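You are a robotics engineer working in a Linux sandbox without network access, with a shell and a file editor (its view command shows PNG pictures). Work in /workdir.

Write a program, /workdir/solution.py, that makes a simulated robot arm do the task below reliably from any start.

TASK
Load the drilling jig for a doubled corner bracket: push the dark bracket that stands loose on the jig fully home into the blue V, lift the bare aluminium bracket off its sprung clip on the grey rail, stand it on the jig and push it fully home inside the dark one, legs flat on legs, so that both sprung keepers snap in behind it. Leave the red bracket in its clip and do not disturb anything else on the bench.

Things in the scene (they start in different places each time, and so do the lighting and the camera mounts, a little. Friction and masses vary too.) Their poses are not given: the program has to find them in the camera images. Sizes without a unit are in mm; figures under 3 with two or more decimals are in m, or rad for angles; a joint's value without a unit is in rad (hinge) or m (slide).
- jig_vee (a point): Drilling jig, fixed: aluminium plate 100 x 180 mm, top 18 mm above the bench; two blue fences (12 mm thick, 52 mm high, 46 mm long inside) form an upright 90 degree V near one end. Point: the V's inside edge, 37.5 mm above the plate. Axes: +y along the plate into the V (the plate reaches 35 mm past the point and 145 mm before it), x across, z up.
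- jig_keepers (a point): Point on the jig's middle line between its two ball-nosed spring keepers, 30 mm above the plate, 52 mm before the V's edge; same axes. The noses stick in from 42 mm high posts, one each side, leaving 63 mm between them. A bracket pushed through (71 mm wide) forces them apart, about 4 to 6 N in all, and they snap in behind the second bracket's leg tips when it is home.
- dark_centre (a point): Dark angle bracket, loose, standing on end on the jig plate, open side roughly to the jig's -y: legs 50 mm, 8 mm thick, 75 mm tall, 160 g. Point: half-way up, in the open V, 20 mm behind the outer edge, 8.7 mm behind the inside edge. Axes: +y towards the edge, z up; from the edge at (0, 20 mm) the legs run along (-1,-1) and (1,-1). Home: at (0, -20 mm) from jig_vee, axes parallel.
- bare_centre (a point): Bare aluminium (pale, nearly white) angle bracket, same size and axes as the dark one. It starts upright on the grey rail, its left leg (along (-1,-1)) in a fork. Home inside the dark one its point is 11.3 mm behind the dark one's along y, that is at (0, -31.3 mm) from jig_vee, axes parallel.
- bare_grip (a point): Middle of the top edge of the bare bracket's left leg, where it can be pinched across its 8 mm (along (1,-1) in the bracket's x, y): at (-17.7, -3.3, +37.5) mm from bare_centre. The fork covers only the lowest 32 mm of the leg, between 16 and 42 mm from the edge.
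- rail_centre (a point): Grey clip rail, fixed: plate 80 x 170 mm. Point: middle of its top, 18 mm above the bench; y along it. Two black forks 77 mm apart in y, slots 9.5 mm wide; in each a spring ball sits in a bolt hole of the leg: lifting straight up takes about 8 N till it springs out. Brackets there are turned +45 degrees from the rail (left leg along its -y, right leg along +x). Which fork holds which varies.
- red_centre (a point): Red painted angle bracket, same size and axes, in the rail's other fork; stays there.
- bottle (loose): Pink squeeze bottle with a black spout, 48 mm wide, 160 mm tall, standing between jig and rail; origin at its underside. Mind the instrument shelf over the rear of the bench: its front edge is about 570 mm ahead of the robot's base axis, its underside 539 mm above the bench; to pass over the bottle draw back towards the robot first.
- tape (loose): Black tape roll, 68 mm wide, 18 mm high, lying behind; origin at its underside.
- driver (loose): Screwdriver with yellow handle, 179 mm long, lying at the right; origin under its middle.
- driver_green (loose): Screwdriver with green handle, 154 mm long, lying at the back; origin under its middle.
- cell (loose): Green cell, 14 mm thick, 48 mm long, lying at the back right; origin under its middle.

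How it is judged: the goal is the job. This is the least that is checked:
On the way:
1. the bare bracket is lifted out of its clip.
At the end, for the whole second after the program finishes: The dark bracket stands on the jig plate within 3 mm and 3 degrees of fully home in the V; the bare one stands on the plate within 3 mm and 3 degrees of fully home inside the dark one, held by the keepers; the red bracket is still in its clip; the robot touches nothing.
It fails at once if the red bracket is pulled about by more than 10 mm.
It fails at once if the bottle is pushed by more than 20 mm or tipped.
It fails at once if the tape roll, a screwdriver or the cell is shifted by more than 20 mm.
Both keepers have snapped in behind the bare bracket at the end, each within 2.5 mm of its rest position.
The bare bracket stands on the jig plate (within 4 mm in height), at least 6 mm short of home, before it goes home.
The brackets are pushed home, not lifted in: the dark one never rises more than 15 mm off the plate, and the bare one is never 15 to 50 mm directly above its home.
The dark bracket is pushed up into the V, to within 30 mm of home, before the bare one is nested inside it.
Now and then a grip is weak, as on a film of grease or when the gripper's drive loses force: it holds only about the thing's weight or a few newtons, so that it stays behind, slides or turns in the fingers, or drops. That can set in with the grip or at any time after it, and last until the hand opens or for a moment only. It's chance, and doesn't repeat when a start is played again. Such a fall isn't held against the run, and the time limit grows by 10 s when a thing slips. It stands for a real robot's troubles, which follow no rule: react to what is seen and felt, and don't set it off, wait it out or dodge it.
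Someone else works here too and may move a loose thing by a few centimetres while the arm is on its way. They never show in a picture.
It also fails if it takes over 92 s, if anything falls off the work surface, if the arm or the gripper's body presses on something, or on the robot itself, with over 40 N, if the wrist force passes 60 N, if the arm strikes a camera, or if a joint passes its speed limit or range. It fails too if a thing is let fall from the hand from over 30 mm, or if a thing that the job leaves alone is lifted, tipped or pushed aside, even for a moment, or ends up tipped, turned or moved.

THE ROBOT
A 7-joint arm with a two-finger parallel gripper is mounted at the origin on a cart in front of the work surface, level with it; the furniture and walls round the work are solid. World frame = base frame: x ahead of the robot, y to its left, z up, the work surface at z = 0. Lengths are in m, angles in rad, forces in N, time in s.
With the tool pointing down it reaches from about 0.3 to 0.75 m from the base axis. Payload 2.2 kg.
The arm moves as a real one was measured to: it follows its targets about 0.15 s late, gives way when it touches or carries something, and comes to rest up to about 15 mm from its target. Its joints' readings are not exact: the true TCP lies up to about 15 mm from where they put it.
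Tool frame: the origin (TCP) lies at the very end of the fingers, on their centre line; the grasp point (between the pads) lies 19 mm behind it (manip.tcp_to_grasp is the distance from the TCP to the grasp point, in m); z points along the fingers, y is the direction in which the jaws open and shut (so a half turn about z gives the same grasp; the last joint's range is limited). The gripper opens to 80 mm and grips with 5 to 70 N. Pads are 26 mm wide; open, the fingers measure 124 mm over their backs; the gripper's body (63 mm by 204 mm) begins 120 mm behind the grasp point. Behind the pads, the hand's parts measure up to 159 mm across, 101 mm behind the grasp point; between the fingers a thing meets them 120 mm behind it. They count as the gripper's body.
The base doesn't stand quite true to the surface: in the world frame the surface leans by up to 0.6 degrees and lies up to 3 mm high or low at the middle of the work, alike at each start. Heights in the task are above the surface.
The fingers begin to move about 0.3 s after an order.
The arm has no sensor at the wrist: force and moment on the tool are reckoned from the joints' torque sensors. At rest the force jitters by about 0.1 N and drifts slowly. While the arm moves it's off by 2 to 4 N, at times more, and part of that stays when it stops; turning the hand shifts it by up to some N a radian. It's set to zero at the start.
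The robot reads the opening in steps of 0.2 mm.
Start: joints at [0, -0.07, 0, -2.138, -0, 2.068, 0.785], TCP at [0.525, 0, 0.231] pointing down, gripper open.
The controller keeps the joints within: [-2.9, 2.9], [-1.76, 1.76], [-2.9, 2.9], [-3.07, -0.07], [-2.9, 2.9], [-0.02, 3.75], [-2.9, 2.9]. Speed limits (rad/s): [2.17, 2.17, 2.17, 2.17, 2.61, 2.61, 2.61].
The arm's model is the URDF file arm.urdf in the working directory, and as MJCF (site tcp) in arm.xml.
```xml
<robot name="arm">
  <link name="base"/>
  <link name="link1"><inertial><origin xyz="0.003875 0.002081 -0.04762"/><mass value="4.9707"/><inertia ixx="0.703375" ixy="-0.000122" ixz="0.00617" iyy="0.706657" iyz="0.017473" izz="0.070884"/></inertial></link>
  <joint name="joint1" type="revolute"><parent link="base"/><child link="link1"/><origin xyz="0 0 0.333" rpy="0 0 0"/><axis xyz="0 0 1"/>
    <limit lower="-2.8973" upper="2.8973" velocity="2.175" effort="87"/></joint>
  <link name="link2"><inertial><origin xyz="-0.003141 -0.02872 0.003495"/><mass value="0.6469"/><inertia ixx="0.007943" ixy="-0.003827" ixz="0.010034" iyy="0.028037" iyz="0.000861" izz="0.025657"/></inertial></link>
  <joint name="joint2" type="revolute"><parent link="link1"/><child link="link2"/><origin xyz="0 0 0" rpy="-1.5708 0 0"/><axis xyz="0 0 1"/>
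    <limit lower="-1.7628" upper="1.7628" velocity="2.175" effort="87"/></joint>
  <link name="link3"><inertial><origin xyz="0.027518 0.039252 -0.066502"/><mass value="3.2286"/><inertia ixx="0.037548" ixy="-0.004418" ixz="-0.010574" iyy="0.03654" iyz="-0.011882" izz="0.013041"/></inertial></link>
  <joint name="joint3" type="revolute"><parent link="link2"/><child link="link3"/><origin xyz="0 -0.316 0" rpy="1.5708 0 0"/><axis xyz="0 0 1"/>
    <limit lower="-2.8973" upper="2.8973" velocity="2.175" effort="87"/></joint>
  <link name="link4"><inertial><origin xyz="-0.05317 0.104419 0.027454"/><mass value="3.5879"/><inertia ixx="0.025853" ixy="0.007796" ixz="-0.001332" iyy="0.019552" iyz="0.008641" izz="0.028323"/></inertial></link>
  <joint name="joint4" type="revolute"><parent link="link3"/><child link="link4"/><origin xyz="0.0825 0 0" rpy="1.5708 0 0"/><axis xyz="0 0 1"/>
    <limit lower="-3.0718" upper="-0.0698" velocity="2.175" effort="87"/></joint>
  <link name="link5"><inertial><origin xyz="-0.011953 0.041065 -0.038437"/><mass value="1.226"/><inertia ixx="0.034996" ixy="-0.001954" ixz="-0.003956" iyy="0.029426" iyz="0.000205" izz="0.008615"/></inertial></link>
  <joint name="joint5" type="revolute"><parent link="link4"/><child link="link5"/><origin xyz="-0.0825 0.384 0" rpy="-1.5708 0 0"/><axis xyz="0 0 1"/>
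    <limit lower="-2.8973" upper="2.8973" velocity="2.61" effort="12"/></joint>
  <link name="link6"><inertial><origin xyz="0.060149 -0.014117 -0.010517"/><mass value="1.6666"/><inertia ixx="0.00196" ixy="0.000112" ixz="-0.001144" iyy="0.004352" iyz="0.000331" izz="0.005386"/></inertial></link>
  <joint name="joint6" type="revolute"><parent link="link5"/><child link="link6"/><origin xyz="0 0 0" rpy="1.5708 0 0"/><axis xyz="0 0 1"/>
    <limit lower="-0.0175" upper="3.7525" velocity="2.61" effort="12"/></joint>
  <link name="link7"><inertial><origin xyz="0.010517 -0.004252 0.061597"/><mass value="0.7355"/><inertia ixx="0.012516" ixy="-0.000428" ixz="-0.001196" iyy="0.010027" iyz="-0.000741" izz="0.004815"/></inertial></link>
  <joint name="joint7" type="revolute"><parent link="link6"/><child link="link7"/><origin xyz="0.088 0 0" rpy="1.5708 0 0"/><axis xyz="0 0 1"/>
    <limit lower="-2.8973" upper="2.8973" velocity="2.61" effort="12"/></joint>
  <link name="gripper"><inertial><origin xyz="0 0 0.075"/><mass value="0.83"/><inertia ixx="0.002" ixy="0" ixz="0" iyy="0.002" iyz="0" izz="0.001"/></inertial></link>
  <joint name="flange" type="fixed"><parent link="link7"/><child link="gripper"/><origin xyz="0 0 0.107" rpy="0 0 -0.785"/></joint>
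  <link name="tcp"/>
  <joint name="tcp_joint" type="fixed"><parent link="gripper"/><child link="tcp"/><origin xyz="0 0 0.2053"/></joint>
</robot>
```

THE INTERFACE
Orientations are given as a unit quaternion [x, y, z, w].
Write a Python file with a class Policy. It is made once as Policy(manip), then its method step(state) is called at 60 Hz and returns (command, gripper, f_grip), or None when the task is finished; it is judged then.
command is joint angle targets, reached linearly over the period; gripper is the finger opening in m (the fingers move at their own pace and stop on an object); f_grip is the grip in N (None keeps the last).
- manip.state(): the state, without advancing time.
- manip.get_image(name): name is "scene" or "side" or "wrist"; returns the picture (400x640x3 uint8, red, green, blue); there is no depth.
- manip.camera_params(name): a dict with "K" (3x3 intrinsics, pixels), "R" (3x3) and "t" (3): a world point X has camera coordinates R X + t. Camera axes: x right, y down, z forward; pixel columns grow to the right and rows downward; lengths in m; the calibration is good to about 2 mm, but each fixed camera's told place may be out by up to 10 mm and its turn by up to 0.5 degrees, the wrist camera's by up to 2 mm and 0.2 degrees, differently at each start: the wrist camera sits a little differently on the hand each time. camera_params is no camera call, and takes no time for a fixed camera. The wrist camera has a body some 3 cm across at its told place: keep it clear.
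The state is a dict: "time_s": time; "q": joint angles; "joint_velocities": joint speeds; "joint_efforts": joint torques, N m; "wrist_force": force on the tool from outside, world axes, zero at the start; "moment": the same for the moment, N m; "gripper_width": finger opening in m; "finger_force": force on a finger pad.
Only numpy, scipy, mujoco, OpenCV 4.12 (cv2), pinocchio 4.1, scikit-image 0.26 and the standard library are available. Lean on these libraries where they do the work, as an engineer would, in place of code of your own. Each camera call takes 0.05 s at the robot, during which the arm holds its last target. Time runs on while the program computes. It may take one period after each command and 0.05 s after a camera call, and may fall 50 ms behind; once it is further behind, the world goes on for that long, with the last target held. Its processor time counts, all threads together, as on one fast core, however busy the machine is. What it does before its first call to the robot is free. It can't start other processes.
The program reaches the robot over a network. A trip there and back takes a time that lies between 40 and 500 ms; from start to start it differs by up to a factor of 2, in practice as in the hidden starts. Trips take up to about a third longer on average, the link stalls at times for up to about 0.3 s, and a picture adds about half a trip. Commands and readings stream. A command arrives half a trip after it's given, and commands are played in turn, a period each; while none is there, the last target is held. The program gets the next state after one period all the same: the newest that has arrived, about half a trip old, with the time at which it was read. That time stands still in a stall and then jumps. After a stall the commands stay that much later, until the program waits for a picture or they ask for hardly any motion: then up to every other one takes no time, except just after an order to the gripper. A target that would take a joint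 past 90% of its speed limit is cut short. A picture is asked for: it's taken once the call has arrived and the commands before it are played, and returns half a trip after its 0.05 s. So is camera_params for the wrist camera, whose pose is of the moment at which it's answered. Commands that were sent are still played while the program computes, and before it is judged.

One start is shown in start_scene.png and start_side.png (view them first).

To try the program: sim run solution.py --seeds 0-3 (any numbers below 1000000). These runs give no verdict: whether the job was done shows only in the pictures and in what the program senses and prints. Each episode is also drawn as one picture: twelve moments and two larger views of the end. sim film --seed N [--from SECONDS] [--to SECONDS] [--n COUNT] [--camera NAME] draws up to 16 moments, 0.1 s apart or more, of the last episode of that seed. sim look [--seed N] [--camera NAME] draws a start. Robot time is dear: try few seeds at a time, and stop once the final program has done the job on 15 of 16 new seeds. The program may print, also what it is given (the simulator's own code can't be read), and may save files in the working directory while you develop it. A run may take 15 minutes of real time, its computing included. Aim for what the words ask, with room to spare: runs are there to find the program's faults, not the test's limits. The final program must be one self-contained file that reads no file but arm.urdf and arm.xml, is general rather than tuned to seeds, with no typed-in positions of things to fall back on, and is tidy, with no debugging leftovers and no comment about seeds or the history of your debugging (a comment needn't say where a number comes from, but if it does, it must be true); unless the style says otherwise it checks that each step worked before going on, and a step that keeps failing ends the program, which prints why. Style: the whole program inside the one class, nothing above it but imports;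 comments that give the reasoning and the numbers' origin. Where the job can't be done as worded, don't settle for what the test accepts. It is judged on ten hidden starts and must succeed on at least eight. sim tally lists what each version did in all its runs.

View /workdir/start_scene.png

View /workdir/start_side.png

```bash
cd /workdir; ls -la; cat arm.xml; sim --help; sim run --help; sim look --help; sim film --help; nproc; python -V
```

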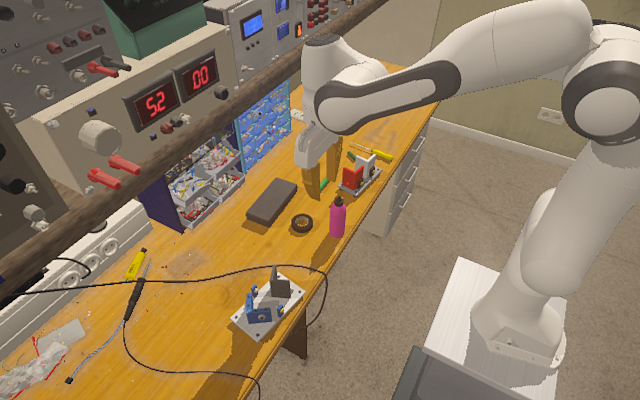

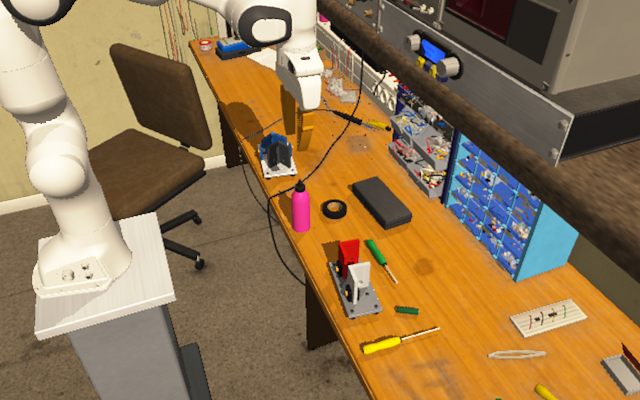

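```text
total 820
drwxr-xr-x  3 agent agent   4096 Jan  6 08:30 .
drwxr-xr-x 23 root  root    4096 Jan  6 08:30 ..
-rw-r--r--  1 agent agent   3568 Jan  1  1970 arm.urdf
-rw-r--r--  1 agent agent   2539 Jan  1  1970 arm.xml
drwxr-xr-x  2 agent agent   4096 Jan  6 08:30 pics
-rw-r--r--  1 agent agent 405690 Jan  1  1970 start_scene.png
-rw-r--r--  1 agent agent 409496 Jan  1  1970 start_side.png
<mujoco model="arm">
  <compiler angle="radian" eulerseq="XYZ"/>
  <worldbody>
    <body name="link1" pos="0 0 0.333" euler="0 0 0">
      <joint name="joint1" axis="0 0 1" range="-2.8973 2.8973" armature="0.178"/>
      <inertial pos="0.003875 0.002081 -0.04762" mass="4.9707" fullinertia="0.703375 0.706657 0.070884 -0.000122 0.00617 0.017473"/>
      <body name="link2" pos="0 0 0" euler="-1.5708 0 0">
        <joint name="joint2" axis="0 0 1" range="-1.7628 1.7628" armature="0.224"/>
        <inertial pos="-0.003141 -0.02872 0.003495" mass="0.6469" fullinertia="0.007943 0.028037 0.025657 -0.003827 0.010034 0.000861"/>
        <body name="link3" pos="0 -0.316 0" euler="1.5708 0 0">
          <joint name="joint3" axis="0 0 1" range="-2.8973 2.8973" armature="0.163"/>
          <inertial pos="0.027518 0.039252 -0.066502" mass="3.2286" fullinertia="0.037548 0.03654 0.013041 -0.004418 -0.010574 -0.011882"/>
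          <body name="link4" pos="0.0825 0 0" euler="1.5708 0 0">
            <joint name="joint4" axis="0 0 1" range="-3.0718 -0.0698" armature="0.0147"/>
            <inertial pos="-0.05317 0.104419 0.027454" mass="3.5879" fullinertia="0.025853 0.019552 0.028323 0.007796 -0.001332 0.008641"/>
            <body name="link5" pos="-0.0825 0.384 0" euler="-1.5708 0 0">
              <joint name="joint5" axis="0 0 1" range="-2.8973 2.8973" armature="0.0793"/>
              <inertial pos="-0.011953 0.041065 -0.038437" mass="1.226" fullinertia="0.034996 0.029426 0.008615 -0.001954 -0.003956 0.000205"/>
              <body name="link6" pos="0 0 0" euler="1.5708 0 0">
                <joint name="joint6" axis="0 0 1" range="-0.0175 3.7525" armature="0.0414"/>
                <inertial pos="0.060149 -0.014117 -0.010517" mass="1.6666" fullinertia="0.00196 0.004352 0.005386 0.000112 -0.001144 0.000331"/>
                <body name="link7" pos="0.088 0 0" euler="1.5708 0 0">
                  <joint name="joint7" axis="0 0 1" range="-2.8973 2.8973" armature="0.0268"/>
                  <inertial pos="0.010517 -0.004252 0.061597" mass="0.7355" fullinertia="0.012516 0.010027 0.004815 -0.000428 -0.001196 -0.000741"/>
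                  <body name="gripper" pos="0 0 0.107" euler="0 0 -0.785">
                    <inertial pos="0 0 0.075" mass="0.83" diaginertia="0.002 0.002 0.001"/>
                    <site name="tcp" pos="0 0 0.2053"/>
                  </body>
                </body>
              </body>
            </body>
          </body>
        </body>
      </body>
    </body>
  </worldbody>
</mujoco>usage: sim [-h] {run,look,film,tally} ...

positional arguments:
  {run,look,film,tally}

options:
  -h, --help            show this help message and exit
usage: sim run [-h] [--seeds SEEDS] [--film] program

positional arguments:
  program

options:
  -h, --help     show this help message and exit
  --seeds SEEDS
  --film
usage: sim look [-h] [--seed SEED] [--camera CAMERA]

options:
  -h, --help       show this help message and exit
  --seed SEED
  --camera CAMERA
usage: sim film [-h] [--seed SEED] [--from START] [--to STOP] [--n N]
                [--camera CAMERA]

options:
  -h, --help       show this help message and exit
  --seed SEED
  --from START
  --to STOP
  --n N
  --camera CAMERA
4
Python 3.13.15
```

```bash
cd /workdir; for s in 0 1 2 3 4 5; do sim look --seed $s; done; sim look --seed 0 --camera wrist; ls -la pics; sim tally
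```

```text
picture: /workdir/pics/look_1.png
picture: /workdir/pics/look_2.png
picture: /workdir/pics/look_3.png
picture: /workdir/pics/look_4.png
picture: /workdir/pics/look_5.png
picture: /workdir/pics/look_6.png
picture: /workdir/pics/look_7.png
total 2912
drwxr-xr-x 2 agent agent   4096 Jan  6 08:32 .
drwxr-xr-x 3 agent agent   4096 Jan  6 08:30 ..
-rw-r--r-- 1 agent agent 402468 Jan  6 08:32 look_1.png
-rw-r--r-- 1 agent agent 416825 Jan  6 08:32 look_2.png
-rw-r--r-- 1 agent agent 420744 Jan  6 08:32 look_3.png
-rw-r--r-- 1 agent agent 417795 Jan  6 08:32 look_4.png
-rw-r--r-- 1 agent agent 417268 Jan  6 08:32 look_5.png
-rw-r--r-- 1 agent agent 430934 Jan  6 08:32 look_6.png
-rw-r--r-- 1 agent agent 454089 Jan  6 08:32 look_7.png
no runs yet
```

```bash
cd /workdir; python -c "
import cv2,numpy as np
ims=[cv2.imread(f'pics/look_{i}.png') for i in range(1,7)]
print(ims[0].shape)
cv2.imwrite('m.png',np.vstack([np.hstack(ims[0:2]),np.hstack(ims[2:4]),np.hstack(ims[4:6])]))"
```

View /workdir/m.png

View /workdir/pics/look_7.png

```text
(400, 640, 3)
```

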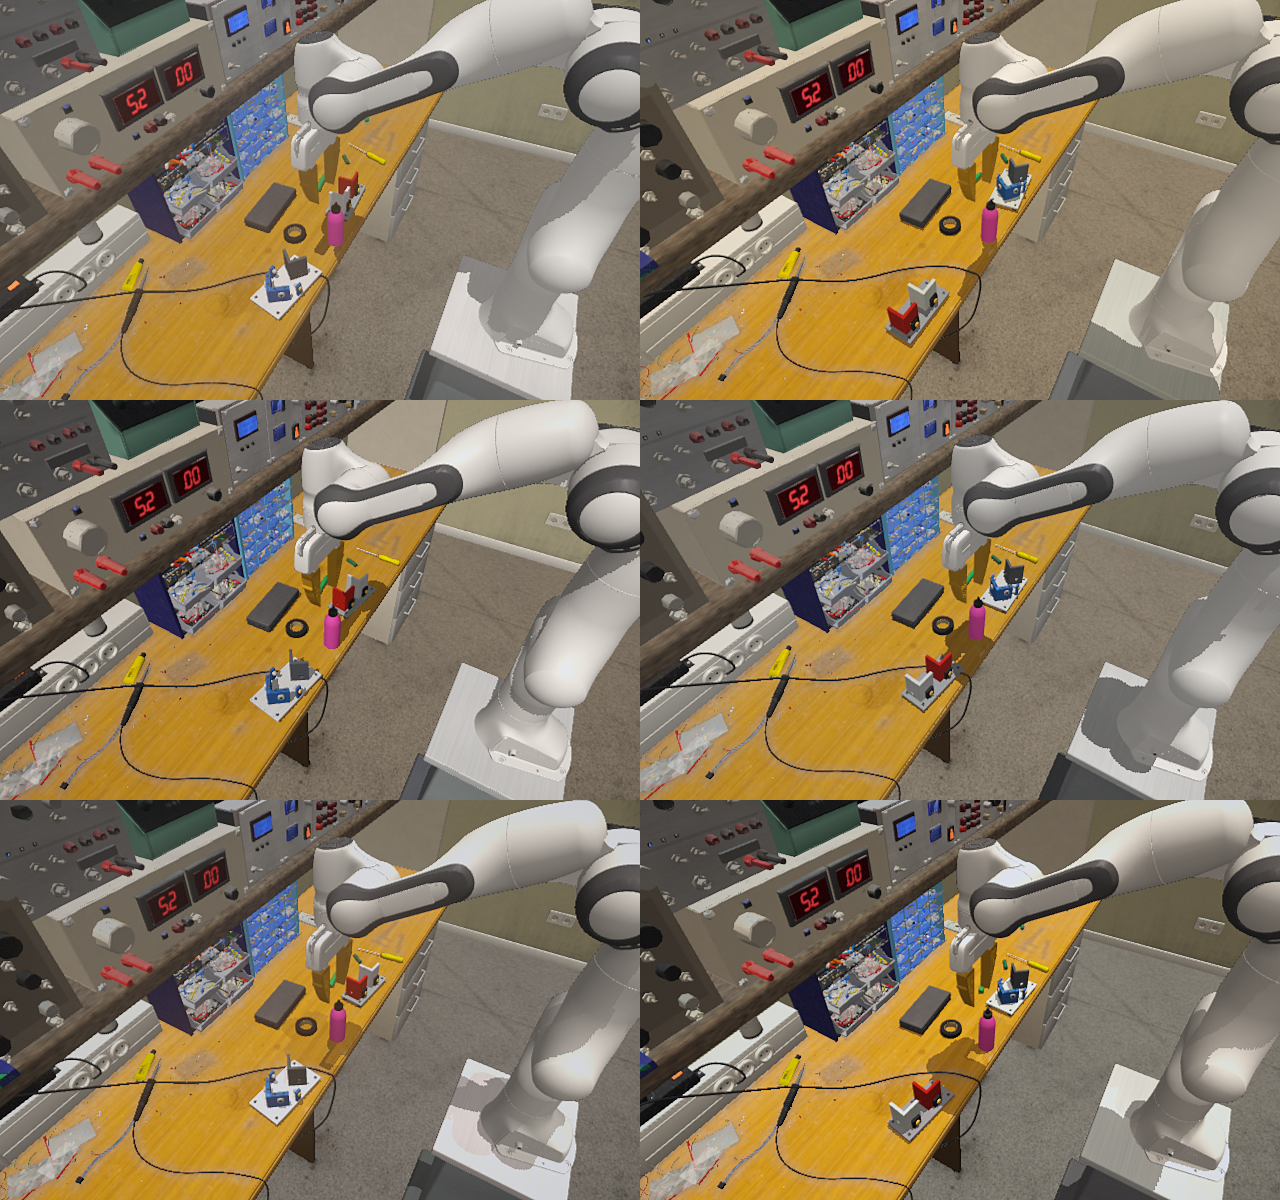

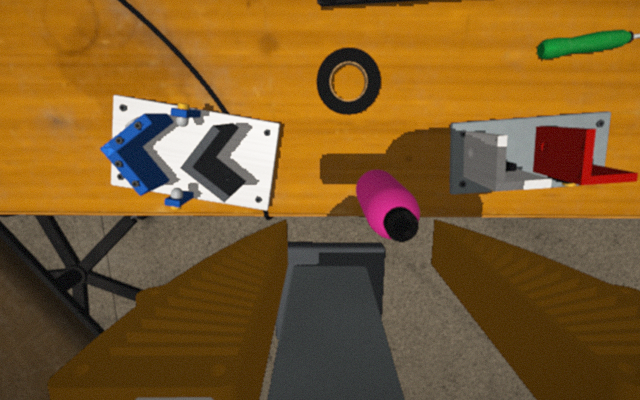

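```bash
cd /workdir; for s in 1 2 3 4 5 6 7 8; do sim look --seed $s --camera wrist; done; python -c "
import cv2,numpy as np
ims=[cv2.imread(f'pics/look_{i}.png') for i in range(8,16)]
cv2.imwrite('m.png',np.vstack([np.hstack(ims[i:i+2]) for i in (0,2,4,6)]))"
mkdir -p d
cat > probe0.py <<'E'
import numpy as np, pickle, time, os
class Policy:
    def __init__(s,m):
        s.m=m
        print([a for a in dir(m) if not a.startswith('_')], m.tcp_to_grasp)
        st=m.state(); print(st)
        d={'st':st}
        for n in ('scene','side','wrist'):
            d[n]=(m.get_image(n),m.camera_params(n)); print(n,d[n][1],m.state()['time_s'])
        pickle.dump(d,open('/workdir/d/p0_%d.pkl'%len(os.listdir('/workdir/d')),'wb'))
    def step(s,st): return None
E
sim run probe0.py --seeds 0-1
```

View /workdir/m.png

```text
picture: /workdir/pics/look_8.png
picture: /workdir/pics/look_9.png
picture: /workdir/pics/look_10.png
picture: /workdir/pics/look_11.png
picture: /workdir/pics/look_12.png
picture: /workdir/pics/look_13.png
picture: /workdir/pics/look_14.png
picture: /workdir/pics/look_15.png
seed 0: ran (1.87 s)
  peaks (forces smoothed over 0.04 s; joint_speed as a share of its limit): {'wrist_N': 0.04, 'joint_speed': 0.0}
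  printed:
    ['PlanningError', 'camera_params', 'get_image', 'state', 'tcp_to_grasp'] 0.0189
    {'time_s': 0.0, 'q': array([-1.98828462e-05, -7.03269504e-02,  3.83598218e-05, -2.13968549e+00,
           -9.03161436e-08,  2.06782204e+00,  7.85037577e-01]), 'joint_velocities': array([-0.00123426, -0.00025584, -0.00113441,  0.00041559,  0.00074897,
            0.00193206,  0.00017533]), 'joint_efforts': array([ -0.17093564, -27.89105355,  -0.21337846,  22.99009941,
             0.55972219,   2.46959934,   0.03279301]), 'wrist_force': array([0., 0., 0.]), 'moment': array([-0.00213898, -0.00138357, -0.00321736]), 'finger_force': 0.0, 'gripper_width': 0.080444}
    scene {'K': array([[390.16670366,   0.        , 321.7242343 ],
           [  0.        , 390.16670366, 203.80395764],
           [  0.        ,   0.        ,   1.        ]]), 'R': array([[-0.88591406, -0.46363412, -0.0141309 ],
           [-0.31923561,  0.63153233, -0.70658018],
           [ 0.33651879, -0.62145823, -0.70749189]]), 't': array([0.4554217 , 0.28938   , 0.97843373])} 0.1333
    side {'K': array([[500.98179103,   0.        , 325.85563819],
           [  0.        , 500.98179103, 198.89411789],
           [  0.        ,   0.        ,   1.        ]]), 'R': array([[ 0.90053818, -0.43371056, -0.03043257],
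           [-0.29433378, -0.55663068, -0.77687188],
           [ 0.31999784,  0.70856012, -0.62892284]]), 't': array([-0.55090029,  0.18605214,  1.23507436])} 0.2667
    wrist {'K': array([[351.23774041,   0.        , 319.1943381 ],
           [  0.        , 351.23774041, 198.90961481],
           [  0.        ,   0.        ,   1.        ]]), 'R': array([[ 1.63083265e-04, -9.99999601e-01, -8.78784629e-04],
           [-9.74764374e-01, -3.55144220e-04,  2.23235950e-01],
           [-2.23236173e-01,  8.20201901e-04, -9.74764042e-01]]), 't': array([0.02184334, 0.48113055, 0.536231  ])} 0.5417
seed 1: ran (1.77 s)
  peaks (forces smoothed over 0.04 s; joint_speed as a share of its limit): {'wrist_N': 0.04, 'joint_speed': 0.0}
  printed:
    ['PlanningError', 'camera_params', 'get_image', 'state', 'tcp_to_grasp'] 0.0189
    {'time_s': 0.0, 'q': array([ 4.29995623e-06, -7.03047880e-02,  4.63475511e-06, -2.13970956e+00,
            6.74102834e-06,  2.06788601e+00,  7.84989778e-01]), 'joint_velocities': array([-0.00105708,  0.00019414,  0.00117728,  0.00146379,  0.00090106,
            0.00101234,  0.00052247]), 'joint_efforts': array([ -0.16787015, -27.86824339,  -0.20241278,  23.01725236,
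             0.58004119,   2.47836004,   0.03243586]), 'wrist_force': array([0., 0., 0.]), 'moment': array([ 0.00317492, -0.00726408,  0.00214915]), 'finger_force': 0.0, 'gripper_width': 0.080444}
    scene {'K': array([[390.16670366,   0.        , 321.7242343 ],
           [  0.        , 390.16670366, 203.80395764],
           [  0.        ,   0.        ,   1.        ]]), 'R': array([[-0.85960911, -0.51094672, -0.00237485],
           [-0.36026109,  0.60938073, -0.70630523],
           [ 0.36233152, -0.60629084, -0.70790344]]), 't': array([0.49590708, 0.3037567 , 0.96939024])} 0.1
    side {'K': array([[500.98179103,   0.        , 325.85563819],
           [  0.        , 500.98179103, 198.89411789],
           [  0.        ,   0.        ,   1.        ]]), 'R': array([[ 0.90733638, -0.42004355, -0.01743874],
           [-0.28721409, -0.58905267, -0.75533106],
           [ 0.3069996 ,  0.69034801, -0.65511134]]), 't': array([-0.56381517,  0.15826612,  1.24927842])} 0.2417
    wrist {'K': array([[351.23774041,   0.        , 319.1943381 ],
           [  0.        , 351.23774041, 198.90961481],
           [  0.        ,   0.        ,   1.        ]]), 'R': array([[ 1.63274803e-04, -9.99999601e-01, -8.78764718e-04],
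           [-9.74764427e-01, -3.55326283e-04,  2.23235716e-01],
           [-2.23235940e-01,  8.20139819e-04, -9.74764096e-01]]), 't': array([0.02184372, 0.48113088, 0.53623052])} 0.45
2 run
```

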